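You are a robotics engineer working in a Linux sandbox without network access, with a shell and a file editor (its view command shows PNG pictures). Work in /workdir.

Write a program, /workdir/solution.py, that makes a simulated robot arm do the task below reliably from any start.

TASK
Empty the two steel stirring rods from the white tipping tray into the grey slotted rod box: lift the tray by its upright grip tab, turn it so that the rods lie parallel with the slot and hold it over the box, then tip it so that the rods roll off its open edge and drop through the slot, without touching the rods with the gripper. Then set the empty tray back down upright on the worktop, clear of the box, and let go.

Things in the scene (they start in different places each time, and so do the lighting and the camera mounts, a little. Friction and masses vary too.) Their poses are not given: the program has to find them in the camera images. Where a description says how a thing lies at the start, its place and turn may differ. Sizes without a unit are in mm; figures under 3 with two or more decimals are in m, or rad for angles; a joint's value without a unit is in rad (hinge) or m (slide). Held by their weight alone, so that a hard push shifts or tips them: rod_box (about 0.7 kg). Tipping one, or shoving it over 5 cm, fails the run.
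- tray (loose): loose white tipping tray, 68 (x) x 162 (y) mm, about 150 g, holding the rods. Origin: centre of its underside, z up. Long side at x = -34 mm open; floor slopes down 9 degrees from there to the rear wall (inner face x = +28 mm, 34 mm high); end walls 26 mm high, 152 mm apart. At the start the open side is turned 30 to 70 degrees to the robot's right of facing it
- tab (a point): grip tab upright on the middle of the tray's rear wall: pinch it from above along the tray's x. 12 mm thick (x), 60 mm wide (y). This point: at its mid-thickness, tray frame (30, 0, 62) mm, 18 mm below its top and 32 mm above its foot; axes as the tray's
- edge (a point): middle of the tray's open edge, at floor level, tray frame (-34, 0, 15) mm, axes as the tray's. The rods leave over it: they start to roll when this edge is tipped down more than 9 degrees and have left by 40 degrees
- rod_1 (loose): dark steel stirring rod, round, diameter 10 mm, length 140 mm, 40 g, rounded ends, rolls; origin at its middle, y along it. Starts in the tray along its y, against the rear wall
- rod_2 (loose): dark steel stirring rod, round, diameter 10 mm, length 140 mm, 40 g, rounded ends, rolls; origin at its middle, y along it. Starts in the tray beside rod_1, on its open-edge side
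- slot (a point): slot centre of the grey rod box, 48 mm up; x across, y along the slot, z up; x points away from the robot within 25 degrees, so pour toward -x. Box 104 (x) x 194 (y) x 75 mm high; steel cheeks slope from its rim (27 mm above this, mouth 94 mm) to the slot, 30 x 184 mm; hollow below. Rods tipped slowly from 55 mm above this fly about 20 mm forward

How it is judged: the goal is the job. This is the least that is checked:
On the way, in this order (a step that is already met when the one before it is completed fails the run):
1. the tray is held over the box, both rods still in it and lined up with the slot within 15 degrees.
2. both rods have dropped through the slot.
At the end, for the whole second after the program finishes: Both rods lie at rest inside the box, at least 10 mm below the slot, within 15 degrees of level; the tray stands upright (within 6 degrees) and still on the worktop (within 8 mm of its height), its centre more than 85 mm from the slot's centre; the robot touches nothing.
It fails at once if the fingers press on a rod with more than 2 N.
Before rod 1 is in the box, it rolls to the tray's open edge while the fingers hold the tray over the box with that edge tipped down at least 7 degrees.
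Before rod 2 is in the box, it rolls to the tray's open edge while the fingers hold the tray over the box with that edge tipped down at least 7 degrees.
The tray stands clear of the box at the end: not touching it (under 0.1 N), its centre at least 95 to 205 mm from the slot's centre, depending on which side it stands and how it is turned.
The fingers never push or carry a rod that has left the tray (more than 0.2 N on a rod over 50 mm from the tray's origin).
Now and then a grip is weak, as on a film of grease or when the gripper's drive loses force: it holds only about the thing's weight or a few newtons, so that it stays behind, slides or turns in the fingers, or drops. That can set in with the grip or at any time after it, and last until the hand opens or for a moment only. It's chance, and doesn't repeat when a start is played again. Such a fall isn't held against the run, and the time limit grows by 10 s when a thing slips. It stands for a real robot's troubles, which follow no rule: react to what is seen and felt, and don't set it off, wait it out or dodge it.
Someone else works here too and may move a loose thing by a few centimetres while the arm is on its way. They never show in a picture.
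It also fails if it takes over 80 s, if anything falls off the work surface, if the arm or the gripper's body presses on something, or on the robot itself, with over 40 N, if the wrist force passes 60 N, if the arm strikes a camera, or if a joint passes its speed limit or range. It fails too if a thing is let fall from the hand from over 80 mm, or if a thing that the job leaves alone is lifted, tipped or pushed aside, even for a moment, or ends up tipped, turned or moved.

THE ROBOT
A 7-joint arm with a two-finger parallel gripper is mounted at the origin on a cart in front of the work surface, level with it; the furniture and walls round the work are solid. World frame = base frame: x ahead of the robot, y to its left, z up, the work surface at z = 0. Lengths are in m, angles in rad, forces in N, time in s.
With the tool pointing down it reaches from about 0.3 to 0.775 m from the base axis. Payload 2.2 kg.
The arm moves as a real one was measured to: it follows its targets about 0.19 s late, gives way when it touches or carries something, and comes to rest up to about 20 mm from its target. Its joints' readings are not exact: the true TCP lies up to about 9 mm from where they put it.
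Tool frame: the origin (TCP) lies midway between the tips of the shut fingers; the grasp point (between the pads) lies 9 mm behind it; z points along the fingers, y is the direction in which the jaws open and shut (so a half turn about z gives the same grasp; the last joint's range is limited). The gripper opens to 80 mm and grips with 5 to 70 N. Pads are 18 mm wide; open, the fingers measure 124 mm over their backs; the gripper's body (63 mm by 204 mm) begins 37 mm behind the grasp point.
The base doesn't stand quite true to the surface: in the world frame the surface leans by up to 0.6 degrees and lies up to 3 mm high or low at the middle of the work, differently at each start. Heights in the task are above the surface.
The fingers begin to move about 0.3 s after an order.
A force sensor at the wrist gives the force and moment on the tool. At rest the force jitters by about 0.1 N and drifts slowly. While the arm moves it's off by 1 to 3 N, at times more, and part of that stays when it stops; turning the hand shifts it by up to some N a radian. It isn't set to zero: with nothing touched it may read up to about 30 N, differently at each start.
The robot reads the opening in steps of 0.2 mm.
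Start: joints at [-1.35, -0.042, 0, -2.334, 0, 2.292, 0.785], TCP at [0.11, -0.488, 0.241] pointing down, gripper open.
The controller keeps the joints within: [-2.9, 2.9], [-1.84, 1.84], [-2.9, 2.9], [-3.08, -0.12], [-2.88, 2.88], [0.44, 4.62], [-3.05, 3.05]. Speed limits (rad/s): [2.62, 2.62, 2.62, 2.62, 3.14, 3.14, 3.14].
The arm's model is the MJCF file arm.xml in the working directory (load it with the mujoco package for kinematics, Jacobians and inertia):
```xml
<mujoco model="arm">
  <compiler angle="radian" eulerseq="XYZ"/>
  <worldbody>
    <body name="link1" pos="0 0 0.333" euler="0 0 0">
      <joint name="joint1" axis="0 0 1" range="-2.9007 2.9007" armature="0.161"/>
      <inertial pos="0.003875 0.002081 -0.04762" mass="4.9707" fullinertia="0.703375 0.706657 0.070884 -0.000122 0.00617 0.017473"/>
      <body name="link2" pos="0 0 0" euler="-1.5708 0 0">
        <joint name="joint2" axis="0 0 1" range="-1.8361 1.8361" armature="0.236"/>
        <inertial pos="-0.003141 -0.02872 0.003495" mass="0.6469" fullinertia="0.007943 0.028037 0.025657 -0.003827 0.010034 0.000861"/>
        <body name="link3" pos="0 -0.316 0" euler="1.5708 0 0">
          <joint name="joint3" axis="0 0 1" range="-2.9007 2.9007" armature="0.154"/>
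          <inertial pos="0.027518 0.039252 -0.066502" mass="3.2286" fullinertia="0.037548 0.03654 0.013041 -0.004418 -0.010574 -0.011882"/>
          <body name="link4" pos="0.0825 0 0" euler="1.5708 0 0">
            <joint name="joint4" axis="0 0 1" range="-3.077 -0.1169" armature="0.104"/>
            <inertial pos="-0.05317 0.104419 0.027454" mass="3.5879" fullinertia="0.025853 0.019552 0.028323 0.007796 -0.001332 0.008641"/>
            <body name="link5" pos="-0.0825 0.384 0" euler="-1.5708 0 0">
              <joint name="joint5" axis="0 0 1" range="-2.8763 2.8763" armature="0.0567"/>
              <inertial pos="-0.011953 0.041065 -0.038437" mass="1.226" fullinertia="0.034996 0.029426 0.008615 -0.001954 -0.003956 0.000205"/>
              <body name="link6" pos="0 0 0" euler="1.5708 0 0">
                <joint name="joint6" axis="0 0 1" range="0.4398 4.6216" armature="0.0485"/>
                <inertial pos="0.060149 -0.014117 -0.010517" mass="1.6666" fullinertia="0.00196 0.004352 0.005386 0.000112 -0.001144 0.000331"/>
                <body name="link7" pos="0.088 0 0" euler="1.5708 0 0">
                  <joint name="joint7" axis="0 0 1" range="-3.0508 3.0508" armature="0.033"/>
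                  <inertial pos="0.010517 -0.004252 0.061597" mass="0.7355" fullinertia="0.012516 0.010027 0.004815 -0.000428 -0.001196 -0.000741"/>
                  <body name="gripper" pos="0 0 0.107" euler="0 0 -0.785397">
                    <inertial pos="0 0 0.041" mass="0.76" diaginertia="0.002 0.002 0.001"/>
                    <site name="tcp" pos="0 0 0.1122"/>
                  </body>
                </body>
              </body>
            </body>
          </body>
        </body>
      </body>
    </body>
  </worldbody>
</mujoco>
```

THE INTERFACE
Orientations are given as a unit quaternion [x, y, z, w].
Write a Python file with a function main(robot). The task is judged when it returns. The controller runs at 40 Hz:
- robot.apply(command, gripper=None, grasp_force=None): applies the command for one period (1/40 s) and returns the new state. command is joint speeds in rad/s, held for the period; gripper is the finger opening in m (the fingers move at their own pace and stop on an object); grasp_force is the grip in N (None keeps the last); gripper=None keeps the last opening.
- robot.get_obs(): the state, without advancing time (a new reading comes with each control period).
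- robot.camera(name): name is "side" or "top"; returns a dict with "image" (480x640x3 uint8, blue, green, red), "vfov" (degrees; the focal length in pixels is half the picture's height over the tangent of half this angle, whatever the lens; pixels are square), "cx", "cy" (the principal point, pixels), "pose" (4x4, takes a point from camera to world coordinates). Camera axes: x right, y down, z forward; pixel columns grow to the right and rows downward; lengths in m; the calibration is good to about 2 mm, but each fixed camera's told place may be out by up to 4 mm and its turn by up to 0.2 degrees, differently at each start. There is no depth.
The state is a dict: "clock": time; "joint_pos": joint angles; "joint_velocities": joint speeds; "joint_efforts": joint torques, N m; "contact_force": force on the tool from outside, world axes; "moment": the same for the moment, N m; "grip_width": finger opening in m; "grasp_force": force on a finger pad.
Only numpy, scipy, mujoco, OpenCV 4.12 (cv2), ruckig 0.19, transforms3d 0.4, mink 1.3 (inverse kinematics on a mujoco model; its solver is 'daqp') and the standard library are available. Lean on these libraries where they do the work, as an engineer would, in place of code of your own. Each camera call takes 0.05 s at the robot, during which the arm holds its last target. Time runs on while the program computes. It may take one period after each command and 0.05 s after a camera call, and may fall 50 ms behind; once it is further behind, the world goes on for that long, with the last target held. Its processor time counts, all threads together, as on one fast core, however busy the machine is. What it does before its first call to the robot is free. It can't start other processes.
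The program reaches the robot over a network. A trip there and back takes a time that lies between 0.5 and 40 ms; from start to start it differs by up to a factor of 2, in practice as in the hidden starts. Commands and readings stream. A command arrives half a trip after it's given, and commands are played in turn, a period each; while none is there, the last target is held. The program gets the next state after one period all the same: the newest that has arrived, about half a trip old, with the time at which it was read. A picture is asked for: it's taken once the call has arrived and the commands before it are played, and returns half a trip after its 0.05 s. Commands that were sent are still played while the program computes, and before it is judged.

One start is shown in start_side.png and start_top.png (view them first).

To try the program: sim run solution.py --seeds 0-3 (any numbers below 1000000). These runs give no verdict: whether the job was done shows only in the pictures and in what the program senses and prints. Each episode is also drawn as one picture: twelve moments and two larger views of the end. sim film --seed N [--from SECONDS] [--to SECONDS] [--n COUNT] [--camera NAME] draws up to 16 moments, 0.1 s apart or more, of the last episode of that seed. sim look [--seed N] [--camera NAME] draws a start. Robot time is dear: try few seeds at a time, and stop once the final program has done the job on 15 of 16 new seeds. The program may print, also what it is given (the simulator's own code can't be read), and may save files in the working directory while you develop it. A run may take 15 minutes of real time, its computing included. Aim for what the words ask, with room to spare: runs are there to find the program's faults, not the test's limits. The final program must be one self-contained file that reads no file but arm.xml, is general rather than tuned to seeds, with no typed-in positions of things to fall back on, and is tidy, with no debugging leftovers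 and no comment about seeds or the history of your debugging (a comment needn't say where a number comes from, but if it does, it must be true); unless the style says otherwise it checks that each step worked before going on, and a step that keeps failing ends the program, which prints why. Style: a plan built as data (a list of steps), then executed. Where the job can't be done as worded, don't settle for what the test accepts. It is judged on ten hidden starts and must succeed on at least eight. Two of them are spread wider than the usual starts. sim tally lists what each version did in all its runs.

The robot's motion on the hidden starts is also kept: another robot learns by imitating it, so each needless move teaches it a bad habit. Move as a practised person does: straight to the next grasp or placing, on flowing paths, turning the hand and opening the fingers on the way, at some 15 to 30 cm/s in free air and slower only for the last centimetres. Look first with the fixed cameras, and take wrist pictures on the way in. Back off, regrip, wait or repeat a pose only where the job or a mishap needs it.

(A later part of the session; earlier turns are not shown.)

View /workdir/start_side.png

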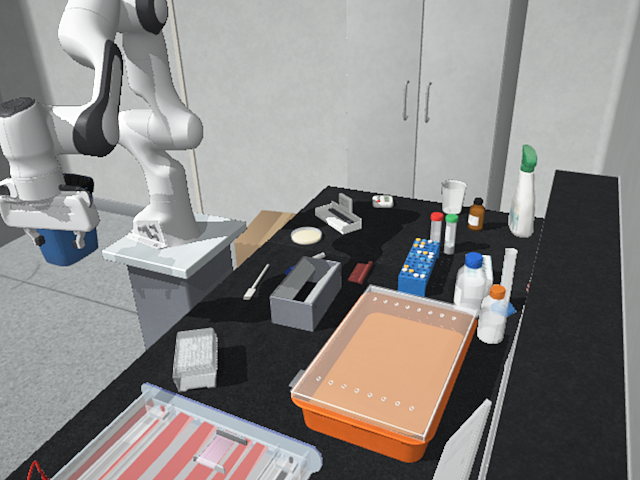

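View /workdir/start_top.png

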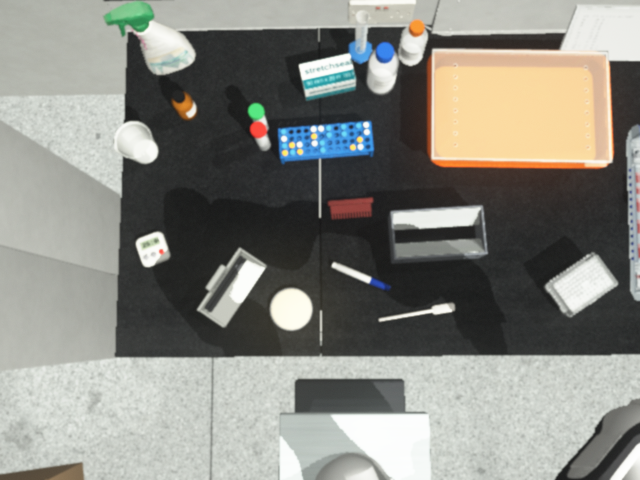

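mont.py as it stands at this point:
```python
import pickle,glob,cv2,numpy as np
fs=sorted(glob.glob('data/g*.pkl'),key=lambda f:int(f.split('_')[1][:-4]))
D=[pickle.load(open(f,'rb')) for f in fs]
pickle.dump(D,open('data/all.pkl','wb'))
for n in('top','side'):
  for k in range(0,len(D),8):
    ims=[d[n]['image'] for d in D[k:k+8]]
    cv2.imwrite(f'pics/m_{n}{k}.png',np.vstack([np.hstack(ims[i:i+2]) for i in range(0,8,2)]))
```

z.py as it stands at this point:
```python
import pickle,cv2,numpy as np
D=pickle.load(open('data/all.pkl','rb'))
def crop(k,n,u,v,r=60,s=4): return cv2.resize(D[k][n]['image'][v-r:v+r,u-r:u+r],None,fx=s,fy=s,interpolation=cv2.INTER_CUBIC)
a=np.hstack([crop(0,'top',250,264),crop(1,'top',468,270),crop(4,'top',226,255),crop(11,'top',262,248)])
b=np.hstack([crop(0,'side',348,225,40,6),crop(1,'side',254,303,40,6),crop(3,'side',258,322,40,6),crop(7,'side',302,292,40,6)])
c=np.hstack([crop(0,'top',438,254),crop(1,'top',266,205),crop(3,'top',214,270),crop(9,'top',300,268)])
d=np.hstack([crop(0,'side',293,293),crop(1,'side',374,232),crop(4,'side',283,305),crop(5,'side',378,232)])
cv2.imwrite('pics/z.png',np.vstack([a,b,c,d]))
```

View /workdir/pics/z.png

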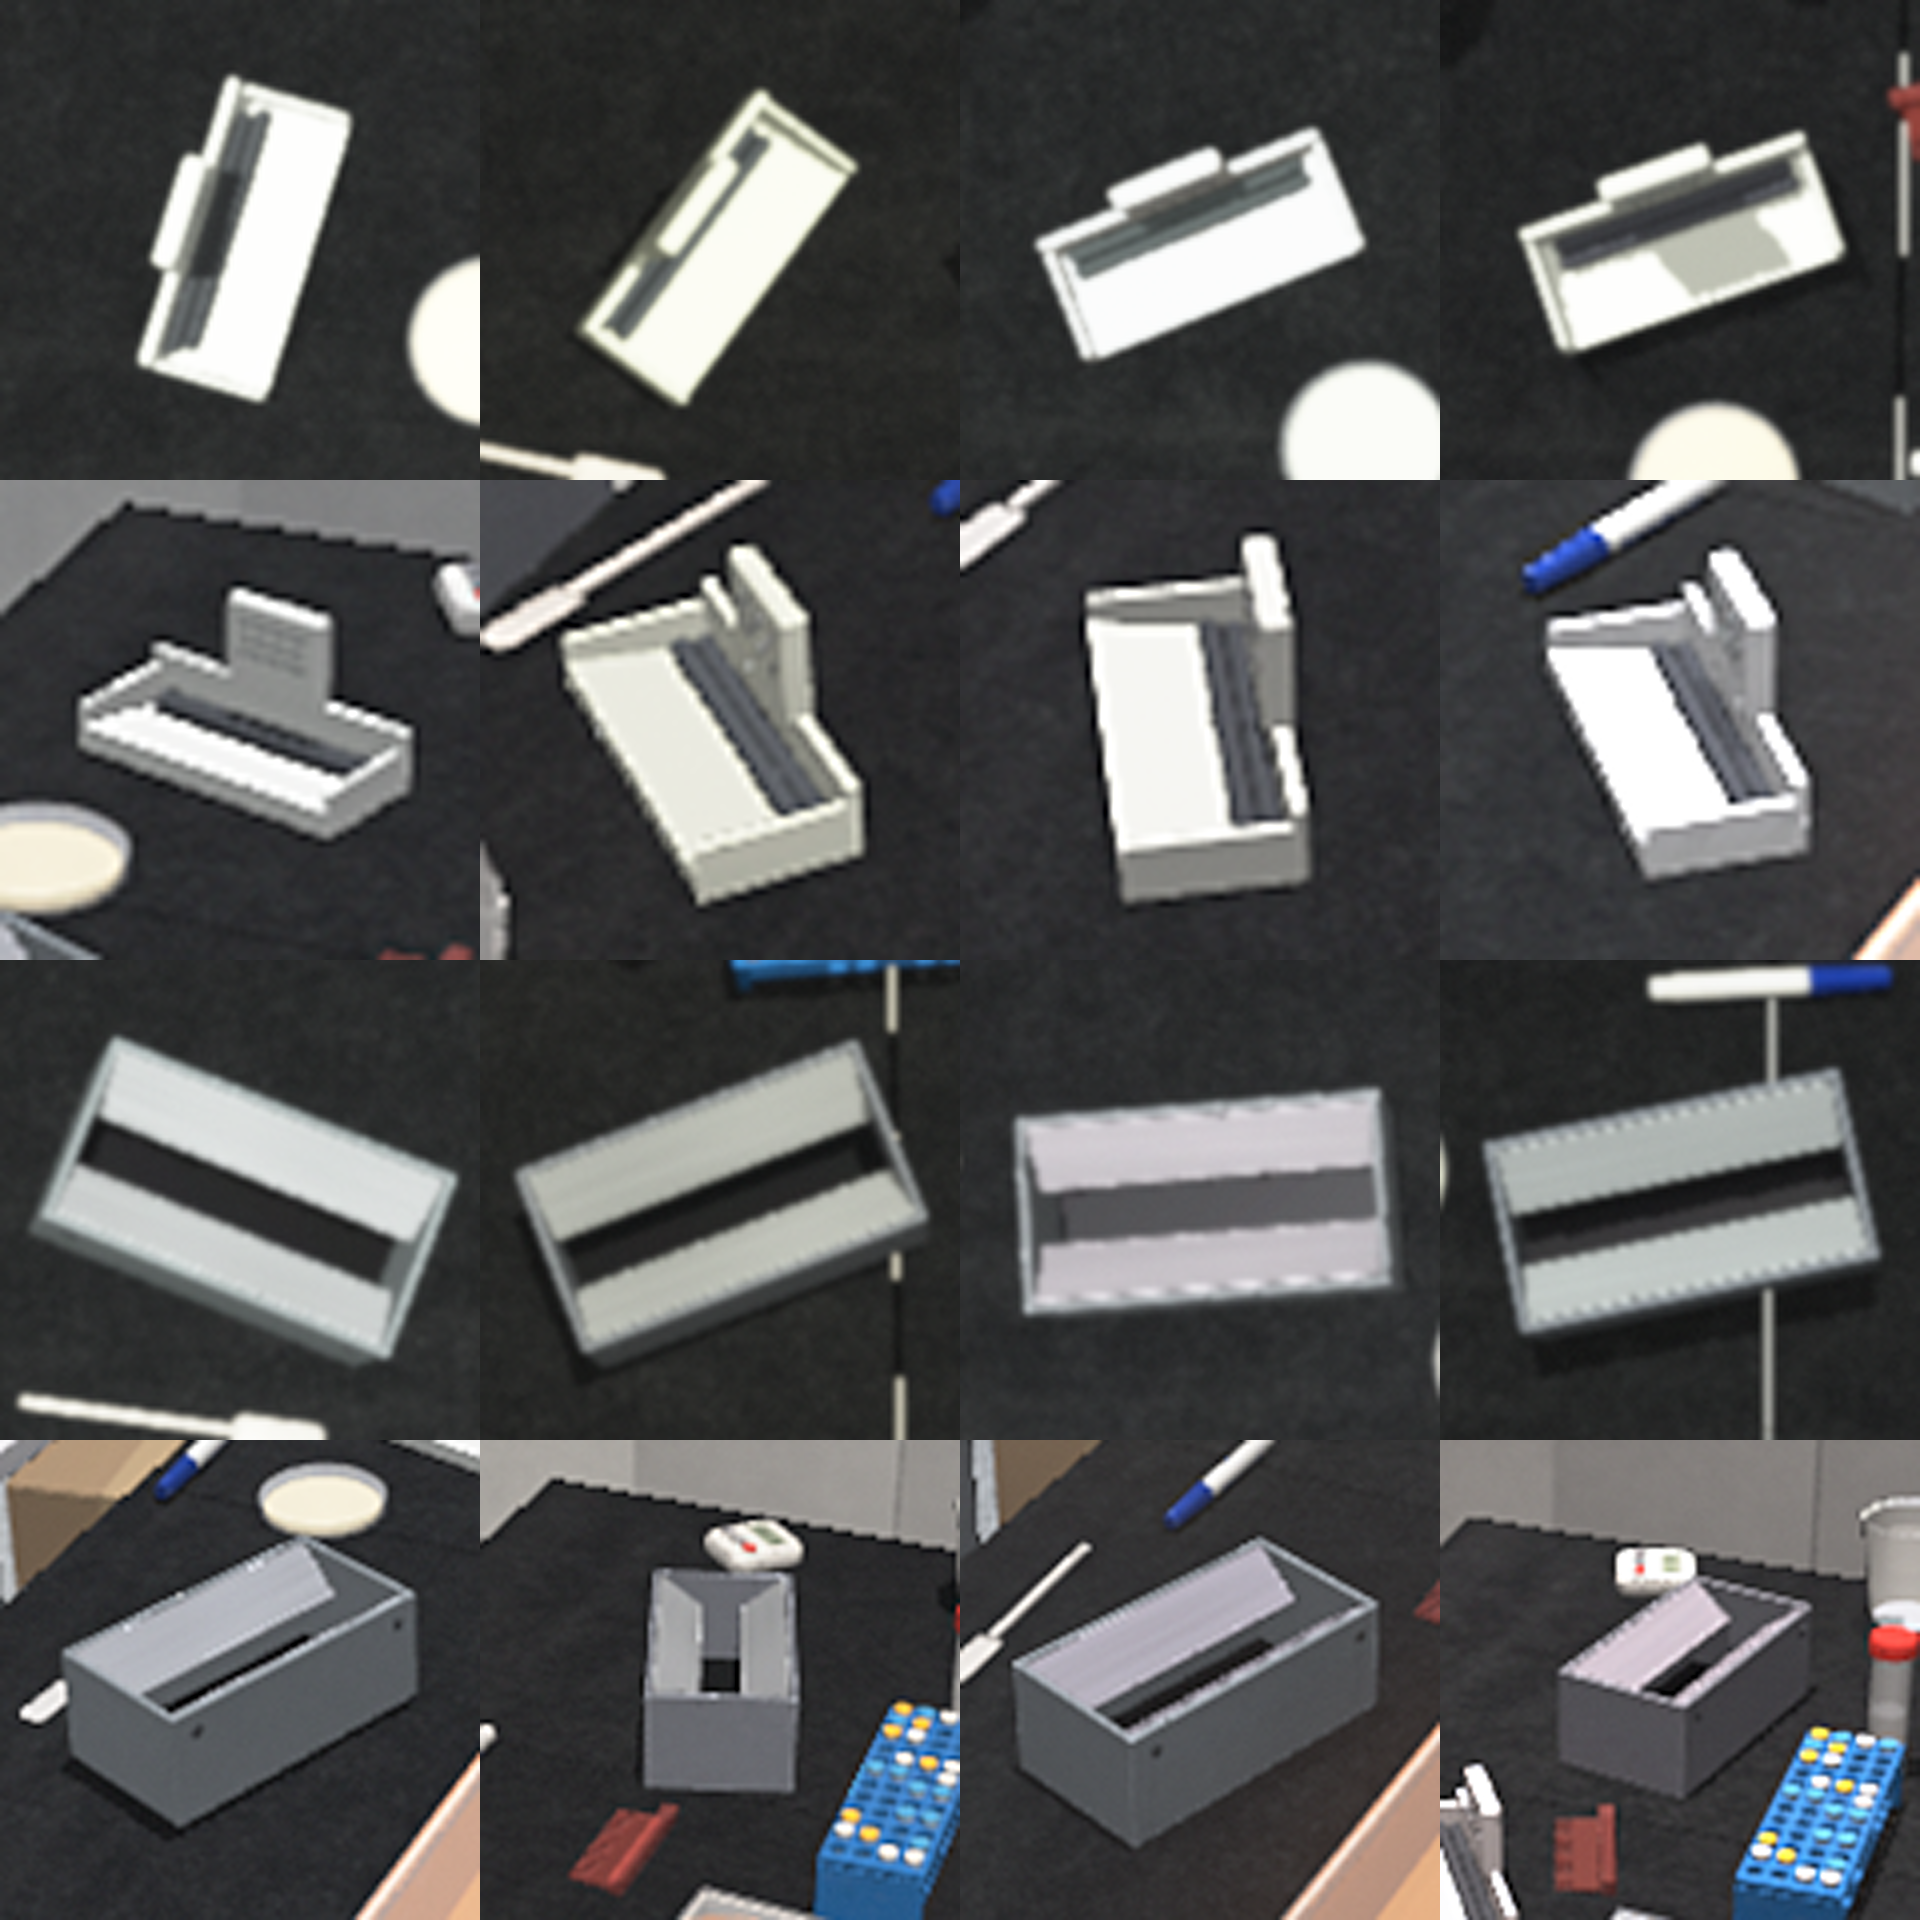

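```bash
cd /workdir; python -c "
import mujoco,mink,ruckig,scipy,numpy;print(mujoco.__version__,scipy.__version__,numpy.__version__)
import inspect;print(inspect.signature(mink.solve_ik));print(inspect.signature(mink.FrameTask.__init__))"
cat > vis.py <<'E'
import cv2
import numpy as np
from scipy.spatial.transform import Rotation

MM = 1e-3

def pose(xyz=(0, 0, 0), yaw=0.0, tip=0.0):
    """4x4 pose: turned by yaw about z, with its -x side tipped down by tip."""
    T = np.eye(4)
    T[:3, :3] = Rotation.from_euler("ZY", [yaw, -tip]).as_matrix()
    T[:3, 3] = xyz
    return T

def transform(T, points):
    return points @ T[:3, :3].T + T[:3, 3]

def yaw_of(T):
    return np.arctan2(-T[0, 1], T[1, 1])

def nudged(T, step):
    """T moved by step = (shift, rotation vector), both in T's own frame."""
    D = np.eye(4)
    D[:3, :3] = Rotation.from_rotvec(step[3:]).as_matrix()
    D[:3, 3] = step[:3]
    return T @ D

def rect(x0, x1, z0, z1):
    return [(x0, z0), (x1, z0), (x1, z1), (x0, z1)]

class Shape:
    """Convex prisms along y: (anticlockwise x-z outline, y from, y to, brightness), in mm."""
    def __init__(self, prisms, spacing=6 * MM):
        planes, self.parts, points, tangents, corners = [], [], [], [], []
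        for outline, y0, y1, brightness in prisms:
            ring = [np.array([(x, y, z) for x, z in outline]) * MM for y in (y0, y1)]
            first = len(planes)
            planes += [(0, -1, 0, -y0 * MM), (0, 1, 0, y1 * MM)]
            for a, b in zip(ring[0], np.roll(ring[0], -1, 0)):
                n = np.cross(b - a, (0, 1, 0)) * -1
                n /= np.linalg.norm(n)
                planes.append((*n, n @ a))
            self.parts.append((slice(first, len(planes)), brightness))
            edges = [*zip(*ring)] + [e for r in ring for e in zip(r, np.roll(r, -1, 0))]
            for a, b in edges:
                length = np.linalg.norm(b - a)
                count = int(length / spacing)
                for s in (np.arange(count) + 0.5) / max(count, 1):
                    points.append(a + s * (b - a))
                    tangents.append((b - a) / length)
            corners += ring
        planes = np.array(planes, np.float32)
        self.normals, self.offsets = planes[:, :3], planes[:, 3]
        self.points, self.tangents = np.array(points), np.array(tangents)
        _, keep = np.unique(np.round(self.points / (2 * MM)), axis=0, return_index=True)
        self.points, self.tangents = self.points[keep], self.tangents[keep]
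        self.corners = np.vstack(corners)

    def cast(self, T, eye, rays):
        """Depth and expected brightness along world rays from the eye, the shape being at T."""
        R = T[:3, :3]
        slope = self.normals @ (rays @ R).astype(np.float32).T
        gap = (self.offsets - self.normals @ (R.T @ (eye - T[:3, 3]))).astype(np.float32)
        slope[slope == 0] = 1e-9
        t = gap[:, None] / slope
        enter, leave = np.where(slope < 0, t, -np.inf), np.where(slope > 0, t, np.inf)
        light = 0.5 + 0.5 * np.clip(self.normals @ R[2], 0, 1)
        depth, shade = np.full(len(rays), np.inf), np.full(len(rays), WORKTOP_SHADE)
        for faces, brightness in self.parts:
            near = enter[faces].max(0)
            hit = np.flatnonzero((near < leave[faces].min(0)) & (near < depth))
            depth[hit] = near[hit]
            shade[hit] = brightness * light[faces][enter[faces][:, hit].argmax(0)]
        return depth, shade

WORKTOP_SHADE = 0.13
TRAY_PARTS = [
    ([(-34, 0), (28, 0), (28, 5.2), (-34, 15)], -76, 76, 1.0),
    (rect(28, 34, 0, 34), -81, 81, 1.0),
    (rect(-34, 28, 0, 26), -81, -76, 1.0),
    (rect(-34, 28, 0, 26), 76, 81, 1.0),
    (rect(24, 36, 30, 80), -30, 30, 1.0),
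]
RODS_PART = ([(11, 7.5), (28, 5.2), (28, 13), (25, 16), (11, 17), (8, 13)], -70, 70, 0.3)
FULL_TRAY = Shape(TRAY_PARTS + [RODS_PART])
EMPTY_TRAY = Shape(TRAY_PARTS)
BOX = Shape([
    (rect(-52, -47, 0, 75), -97, 97, 0.6),
    (rect(47, 52, 0, 75), -97, 97, 0.6),
    (rect(-47, 47, 0, 75), -97, -92, 0.6),
    (rect(-47, 47, 0, 75), 92, 97, 0.6),
    ([(15, 46), (47, 73), (47, 75), (15, 48)], -92, 92, 0.75),
    ([(-15, 46), (-15, 48), (-47, 75), (-47, 73)], -92, 92, 0.75),
    (rect(-47, 47, 0, 4), -92, 92, 0.15),
], spacing=8 * MM)

class View:
    """One picture with its calibration."""
    def __init__(self, shot, hidden=None):
        self.image = shot["image"]
        self.grey = self.image.min(2).astype(np.float32) / 255 if 0 else cv2.cvtColor(self.image, cv2.COLOR_BGR2GRAY).astype(np.float32) / 255
        self.focal = self.image.shape[0] / 2 / np.tan(np.radians(shot["vfov"]) / 2)
        self.centre = np.array([shot["cx"], shot["cy"]])
        self.R, self.eye = np.array(shot["pose"])[:3, :3], np.array(shot["pose"])[:3, 3]
        self.hidden = hidden

    def project(self, points):
        p = (points - self.eye) @ self.R
        return self.focal * p[..., :2] / p[..., 2:] + self.centre

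    def rays(self, pixels):
        return np.c_[(pixels - self.centre) / self.focal, np.ones(len(pixels))] @ self.R.T

    def at_height(self, pixel, z):
        ray = self.rays(np.array([pixel]))[0]
        return self.eye + ray * (z - self.eye[2]) / ray[2]

    def sample(self, pixels):
        return cv2.remap(self.grey, pixels.astype(np.float32), None, cv2.INTER_LINEAR, borderMode=cv2.BORDER_REPLICATE)

    def outline(self, shape, T):
        """The shape's edge points that should show, their image normals toward the brighter side."""
        world = transform(T, shape.points)
        pixels = self.project(world)
        along = self.project(world + MM * shape.tangents @ T[:3, :3].T) - pixels
        normals = along[:, ::-1] * (1, -1) / (np.linalg.norm(along, axis=1, keepdims=True) + 1e-9)
        rays = self.rays(np.vstack([pixels + s * normals for s in (0, -0.1, 0.1, -1.5, 1.5)]))
        depth, shade = (a.reshape(5, -1) for a in shape.cast(T, self.eye, rays))
        in_front = depth[0] > (world - self.eye) @ self.R[:, 2] - 2 * MM
        near, far = shade[2] - shade[1], shade[4] - shade[3]
        keep = in_front & (np.abs(near) > 0.12) & (np.abs(far - near) < 0.1)
        if self.hidden: keep &= ~self.hidden(self.eye, world)
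        return shape.points[keep], (normals * np.sign(near)[:, None])[keep], np.abs(near[keep])

    def edges_near(self, pixels, normals, reach):
        """Offset along each normal to the best dark-to-bright step, and the height of that step."""
        s = np.arange(-reach - 1, reach + 1.01, 0.5)
        profile = self.sample(pixels[:, None] + s[:, None] * normals[:, None])
        rise, s = profile[:, 4:] - profile[:, :-4], s[2:-2]
        best = np.clip((rise * (1 - 0.5 * (s / reach) ** 2)).argmax(1), 1, len(s) - 2)
        a, b, c = (rise[np.arange(len(best)), best + k] for k in (-1, 0, 1))
        vertex = np.clip((a - c) / (2 * np.minimum(a - 2 * b + c, -1e-6)), -1, 1)
        return s[best] + 0.5 * vertex, b

def fit(shape, T0, views, spread, reaches=(5, 4, 3, 2, 2)):
    """Edge fit"""
    T, total = T0, np.zeros(6)
    prior = np.diag(1 / np.asarray(spread) ** 2)
    for k, reach in enumerate(reaches):
        if k in (0, len(reaches) - 2):
            outlines = [v.outline(shape, T) for v in views]
        H, g, found = prior.copy(), -prior @ total, []
        for view, (points, normals, contrast) in zip(views, outlines):
            if len(points) == 0: continue
            world = transform(T, points)
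            pixels = view.project(world)
            offset, rise = view.edges_near(pixels, normals, reach)
            cam = (world - view.eye) @ view.R
            d = np.c_[view.focal * normals, -((pixels - view.centre) * normals).sum(1)] / cam[:, 2:]
            d = d @ view.R.T @ T[:3, :3]
            J = np.c_[d, np.cross(points, d)]
            w = np.clip(rise / 0.25, 0, 1) * (rise > 0.04) / (1 + (offset / (0.35 * reach)) ** 2)
            H += J.T @ (J * w[:, None]); g += J.T @ (w * offset)
            found.append((rise > 0.06) & (np.abs(offset) < 1.3))
        step = np.linalg.solve(H, g)
        T, total = nudged(T, step), total + step
    found = np.concatenate(found) if found else np.zeros(1)
    return T, found.mean(), len(found)

ON_WORKTOP = (0.05, 0.05, 1e-5, 1e-5, 1e-5, 0.5)

def candidates(shape, view, middle, reach, yaws, count=3, scale=2):
    """Likely upright poses within reach of middle, by template matching."""
    small = cv2.resize(view.grey, None, fx=1 / scale, fy=1 / scale, interpolation=cv2.INTER_AREA)
    lift = np.array([0, 0, shape.corners[:, 2].mean()])
    anchor = view.project(middle + lift)
    area = view.project(middle + lift + np.array([(a, b, 0) for a in (-1, 1) for b in (-1, 1)]) * (*reach, 0))
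    found = []
    for yaw in yaws:
        T = pose(middle, yaw)
        box = view.project(transform(T, shape.corners))
        lo, hi = box.min(0) - 5, box.max(0) + 5
        grid = np.stack(np.meshgrid(*(np.arange(a, b, scale) for a, b in zip(lo, hi))), -1)
        depth, shade = (a.reshape(grid.shape[:2]) for a in shape.cast(T, view.eye, view.rays(grid.reshape(-1, 2))))
        near = cv2.dilate(np.isfinite(depth).astype(np.uint8), np.ones((5, 5))) > 0
        template = cv2.GaussianBlur(shade.astype(np.float32), (0, 0), 0.7)
        template = np.where(near, template - template[near].mean(), 0).astype(np.float32)
        u0, v0 = np.maximum((area.min(0) + lo - anchor) / scale, 0).astype(int)
        u1, v1 = ((area.max(0) + hi - anchor) / scale + 2).astype(int)
        score = cv2.matchTemplate(small[v0:v1, u0:u1], template, cv2.TM_CCOEFF_NORMED)
        _, peak, _, (u, v) = cv2.minMaxLoc(score)
        pixel = (np.array([u0 + u, v0 + v]) + 0.5) * scale - 0.5 + anchor - lo
        found.append((peak, pose(view.at_height(pixel, middle[2] + lift[2]) - lift, yaw)))
    return sorted(found, key=lambda f: -f[0])[:count]
E
cat > t1.py <<'E'
import pickle,time
from vis import *
cv2.setNumThreads(1)
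D=pickle.load(open('data/all.pkl','rb'))
rows=[]
for k,d in enumerate(D):
    top,side=View(d['top']),View(d['side'])
    ims=[]
    for sh,yaws in((FULL_TRAY,np.radians(np.arange(10,95,8))),(BOX,np.radians(np.arange(-40,41,8)))):
        t=time.process_time()
        c=candidates(sh,top,np.array([.5,0,0]),(.25,.45),yaws)
        t1=time.process_time()
        T,s,n=max((fit(sh,T,[top],ON_WORKTOP) for _,T in c),key=lambda f:f[1])
        t2=time.process_time()
        T2,s2,n2=fit(sh,T,[side],ON_WORKTOP)
        T3,s3,n3=fit(sh,T,[top,side],(.05,.05,.003,1e-5,1e-5,.5))
        print(k,'%.2f'%c[0][0],np.round(T[:2,3]*1e3,1),'%.1f s%.2f n%d'%(np.degrees(yaw_of(T)),s,n),'side',np.round((T2-T)[:2,3]*1e3,1),'%.1f s%.2f n%d'%(np.degrees(yaw_of(T2)-yaw_of(T)),s2,n2),'both',np.round((T3-T)[:3,3]*1e3,1),'%.2f'%s3,'%.0f %.0f ms'%((t1-t)*1e3,(t2-t1)*1e3))
        for v,TT in((top,T),(side,T2)):
            p,nn,_=v.outline(sh,TT);px=v.project(transform(TT,p));c0=np.round(px.mean(0)).astype(int)-60
            im=cv2.resize(v.image[c0[1]:c0[1]+120,c0[0]:c0[0]+120],None,fx=4,fy=4,interpolation=cv2.INTER_CUBIC)
            for q in px: cv2.circle(im,tuple(np.round((q-c0+.5)*4-.5).astype(int)),1,(0,0,255),-1)
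            ims.append(im)
    rows.append(np.hstack(ims))
cv2.imwrite('pics/z.png',np.vstack([rows[i] for i in(0,1,2,14)]))
E
OMP_NUM_THREADS=1 python t1.py
```

View /workdir/pics/z.png

```text
3.10.0 1.16.1 2.3.5
(configuration: mink.configuration.Configuration, tasks: Sequence[mink.tasks.task.BaseTask], dt: float, solver: str, damping: float = 1e-12, safety_break: bool = False, limits: Optional[Sequence[mink.limits.limit.Limit]] = None, constraints: Optional[Sequence[mink.tasks.task.Task]] = None, **kwargs) -> numpy.ndarray
(self, frame_name: 'str | int', frame_type: 'str', position_cost: 'npt.ArrayLike', orientation_cost: 'npt.ArrayLike', gain: 'float' = 1.0, lm_damping: 'float' = 0.0)
0 0.60 [472.2 223.5] 73.4 s0.94 n161 side [-7.4  9.5] -0.1 s0.99 n159 both [-0.7 -1.   5.4] 0.96 12 7 ms
0 0.73 [ 491.8 -180.4] -22.3 s0.99 n154 side [-5.5  5.2] 0.5 s0.98 n132 both [-1.   0.4  4.5] 0.97 14 10 ms
1 0.61 [ 418.2 -265.8] 51.6 s0.96 n185 side [ 5.8 -6.6] -0.2 s0.92 n178 both [ 1.3 -1.  -4.3] 0.89 10 7 ms
1 0.72 [567.1 165.1] 20.5 s0.93 n147 side [ 7.1 -8. ] -0.1 s1.00 n162 both [ 2.4  1.3 -6.8] 0.97 13 8 ms
2 0.62 [426.7 271.8] 38.9 s0.99 n127 side [-4.5  0.7] 0.5 s0.89 n184 both [-0.8 -0.1 -0.9] 0.91 9 7 ms
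2 0.77 [ 602.4 -137.6] -18.8 s0.99 n145 side [-1.2 -1.9] 0.9 s0.90 n175 both [-0.5 -0.5  0.1] 0.93 13 8 ms
3 0.63 [ 482.4 -311.9] 36.2 s0.92 n142 side [ 7.  -3.2] -0.3 s0.97 n112 both [ 2.5  0.3 -3.1] 0.76 10 7 ms
3 0.78 [437.8 286.1] 3.8 s0.73 n158 side [ 9.  -9.6] 0.0 s0.93 n141 both [ 1.4  2.  -9.6] 0.84 13 8 ms
4 0.67 [503.3 255.4] 20.8 s0.97 n126 side [-1.6  2.2] 0.5 s1.00 n124 both [-0.3 -0.5  1.6] 0.98 11 6 ms
4 0.75 [ 506.5 -233. ] -19.3 s0.83 n160 side [0.6 0.6] 0.1 s1.00 n181 both [ 0.2  0.3 -0.1] 0.92 13 7 ms
5 0.70 [520.3 -74.6] 35.9 s0.88 n109 side [-2.5 -0.7] -0.1 s0.92 n124 both [-1.  -0.3 -0.7] 0.91 9 6 ms
5 0.82 [589.  209.2] -10.1 s0.70 n158 side [-4.3  5.7] 0.9 s0.90 n155 both [-1.1 -0.7  4.1] 0.79 12 7 ms
6 0.68 [556.   94.3] 40.0 s0.91 n129 side [1.5 5.6] -0.3 s0.88 n195 both [1.1 0.4 4.4] 0.83 9 6 ms
6 0.79 [ 471.5 -136.3] -5.6 s0.76 n131 side [1.3 7.5] -0.1 s0.93 n167 both [0.4 0.8 0.3] 0.72 12 7 ms
7 0.69 [ 505.3 -153.2] 42.8 s0.96 n159 side [-4.6 -1.2] -0.4 s0.94 n174 both [-1.4 -0.6 -1.4] 0.78 9 6 ms
7 0.72 [482.  189.5] -12.4 s0.92 n152 side [-6.4  2.7] 0.4 s0.92 n115 both [-1.3 -1.1  4.1] 0.81 13 7 ms
8 0.63 [545.8 199.4] 46.9 s0.96 n146 side [ 3.2 -7.5] -0.2 s0.92 n169 both [ 0.8  0.4 -4.6] 0.94 9 6 ms
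8 0.75 [ 557.8 -233.5] 13.3 s0.70 n163 side [ 2.6 -3.7] -0.0 s0.94 n144 both [ 0.6 -0.5 -3. ] 0.81 12 7 ms
9 0.68 [ 484.6 -154.5] 76.7 s0.87 n131 side [-10.3   0.4] -0.6 s1.00 n177 both [-0.8 -0.3 -1.3] 0.78 9 6 ms
9 0.75 [448.9 117.7] 12.7 s0.75 n135 side [-12.2   1.2] 0.2 s0.96 n141 both [-1.8 -1.1 12.7] 0.46 13 7 ms
10 0.66 [560.2  88.6] 40.1 s0.91 n122 side [-6.2  8.4] -0.1 s0.91 n196 both [-1.7 -0.   4.2] 0.93 9 6 ms
10 0.80 [ 511.9 -136.5] -16.2 s0.98 n135 side [-4.6  7.4] 0.6 s0.98 n168 both [-0.7  0.8  4.8] 0.97 12 7 ms
11 0.71 [508.4 187.9] 20.2 s0.97 n146 side [ 5.2 -1.5] 0.5 s1.00 n128 both [ 2.1  1.  -3.3] 0.91 10 6 ms
11 0.74 [ 567.4 -213.1] -21.6 s0.97 n136 side [6.  0.5] -0.1 s0.92 n181 both [ 1.3  0.1 -3.9] 0.83 12 7 ms
12 0.72 [517.8 -73.9] 33.9 s0.94 n109 side [-6.7  0.2] 0.2 s0.90 n126 both [-2.  -0.3  0.8] 0.68 9 6 ms
12 0.76 [445.1 296. ] -14.9 s0.90 n155 side [-4.  -4.9] -0.1 s0.97 n106 both [-0.5 -0.4  1. ] 0.84 12 7 ms
13 0.67 [ 504.6 -172.8] 34.6 s0.97 n152 side [-6.   3.9] -0.2 s0.98 n123 both [-2.1 -0.2  2.6] 0.91 9 6 ms
13 0.76 [407.8 251.4] -11.0 s0.96 n184 side [-8.3  9.1] -0.1 s0.98 n106 both [-0.6 -1.4  6.3] 0.98 12 7 ms
14 0.66 [ 434.8 -181.3] 41.6 s0.85 n152 side [ 0.9 -8.4] 0.0 s0.98 n126 both [-0.7 -1.5 -5.7] 0.84 10 6 ms
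14 0.72 [603.3 320.4] 16.8 s0.95 n154 side [  1.1 -12.8] -0.1 s0.90 n144 both [-0.8 -0.9  1.2] 0.80 12 7 ms
15 0.57 [605.6 302.8] 48.1 s0.88 n207 side [ 1.5 -5. ] -0.5 s0.97 n153 both [ 0.3  0.7 -3. ] 0.92 10 6 ms
15 0.70 [ 469.4 -238. ] -20.8 s0.68 n156 side [ 4.6 -7.8] 0.2 s0.94 n132 both [ 0.5 -1.2 -5.2] 0.82 12 7 ms
```

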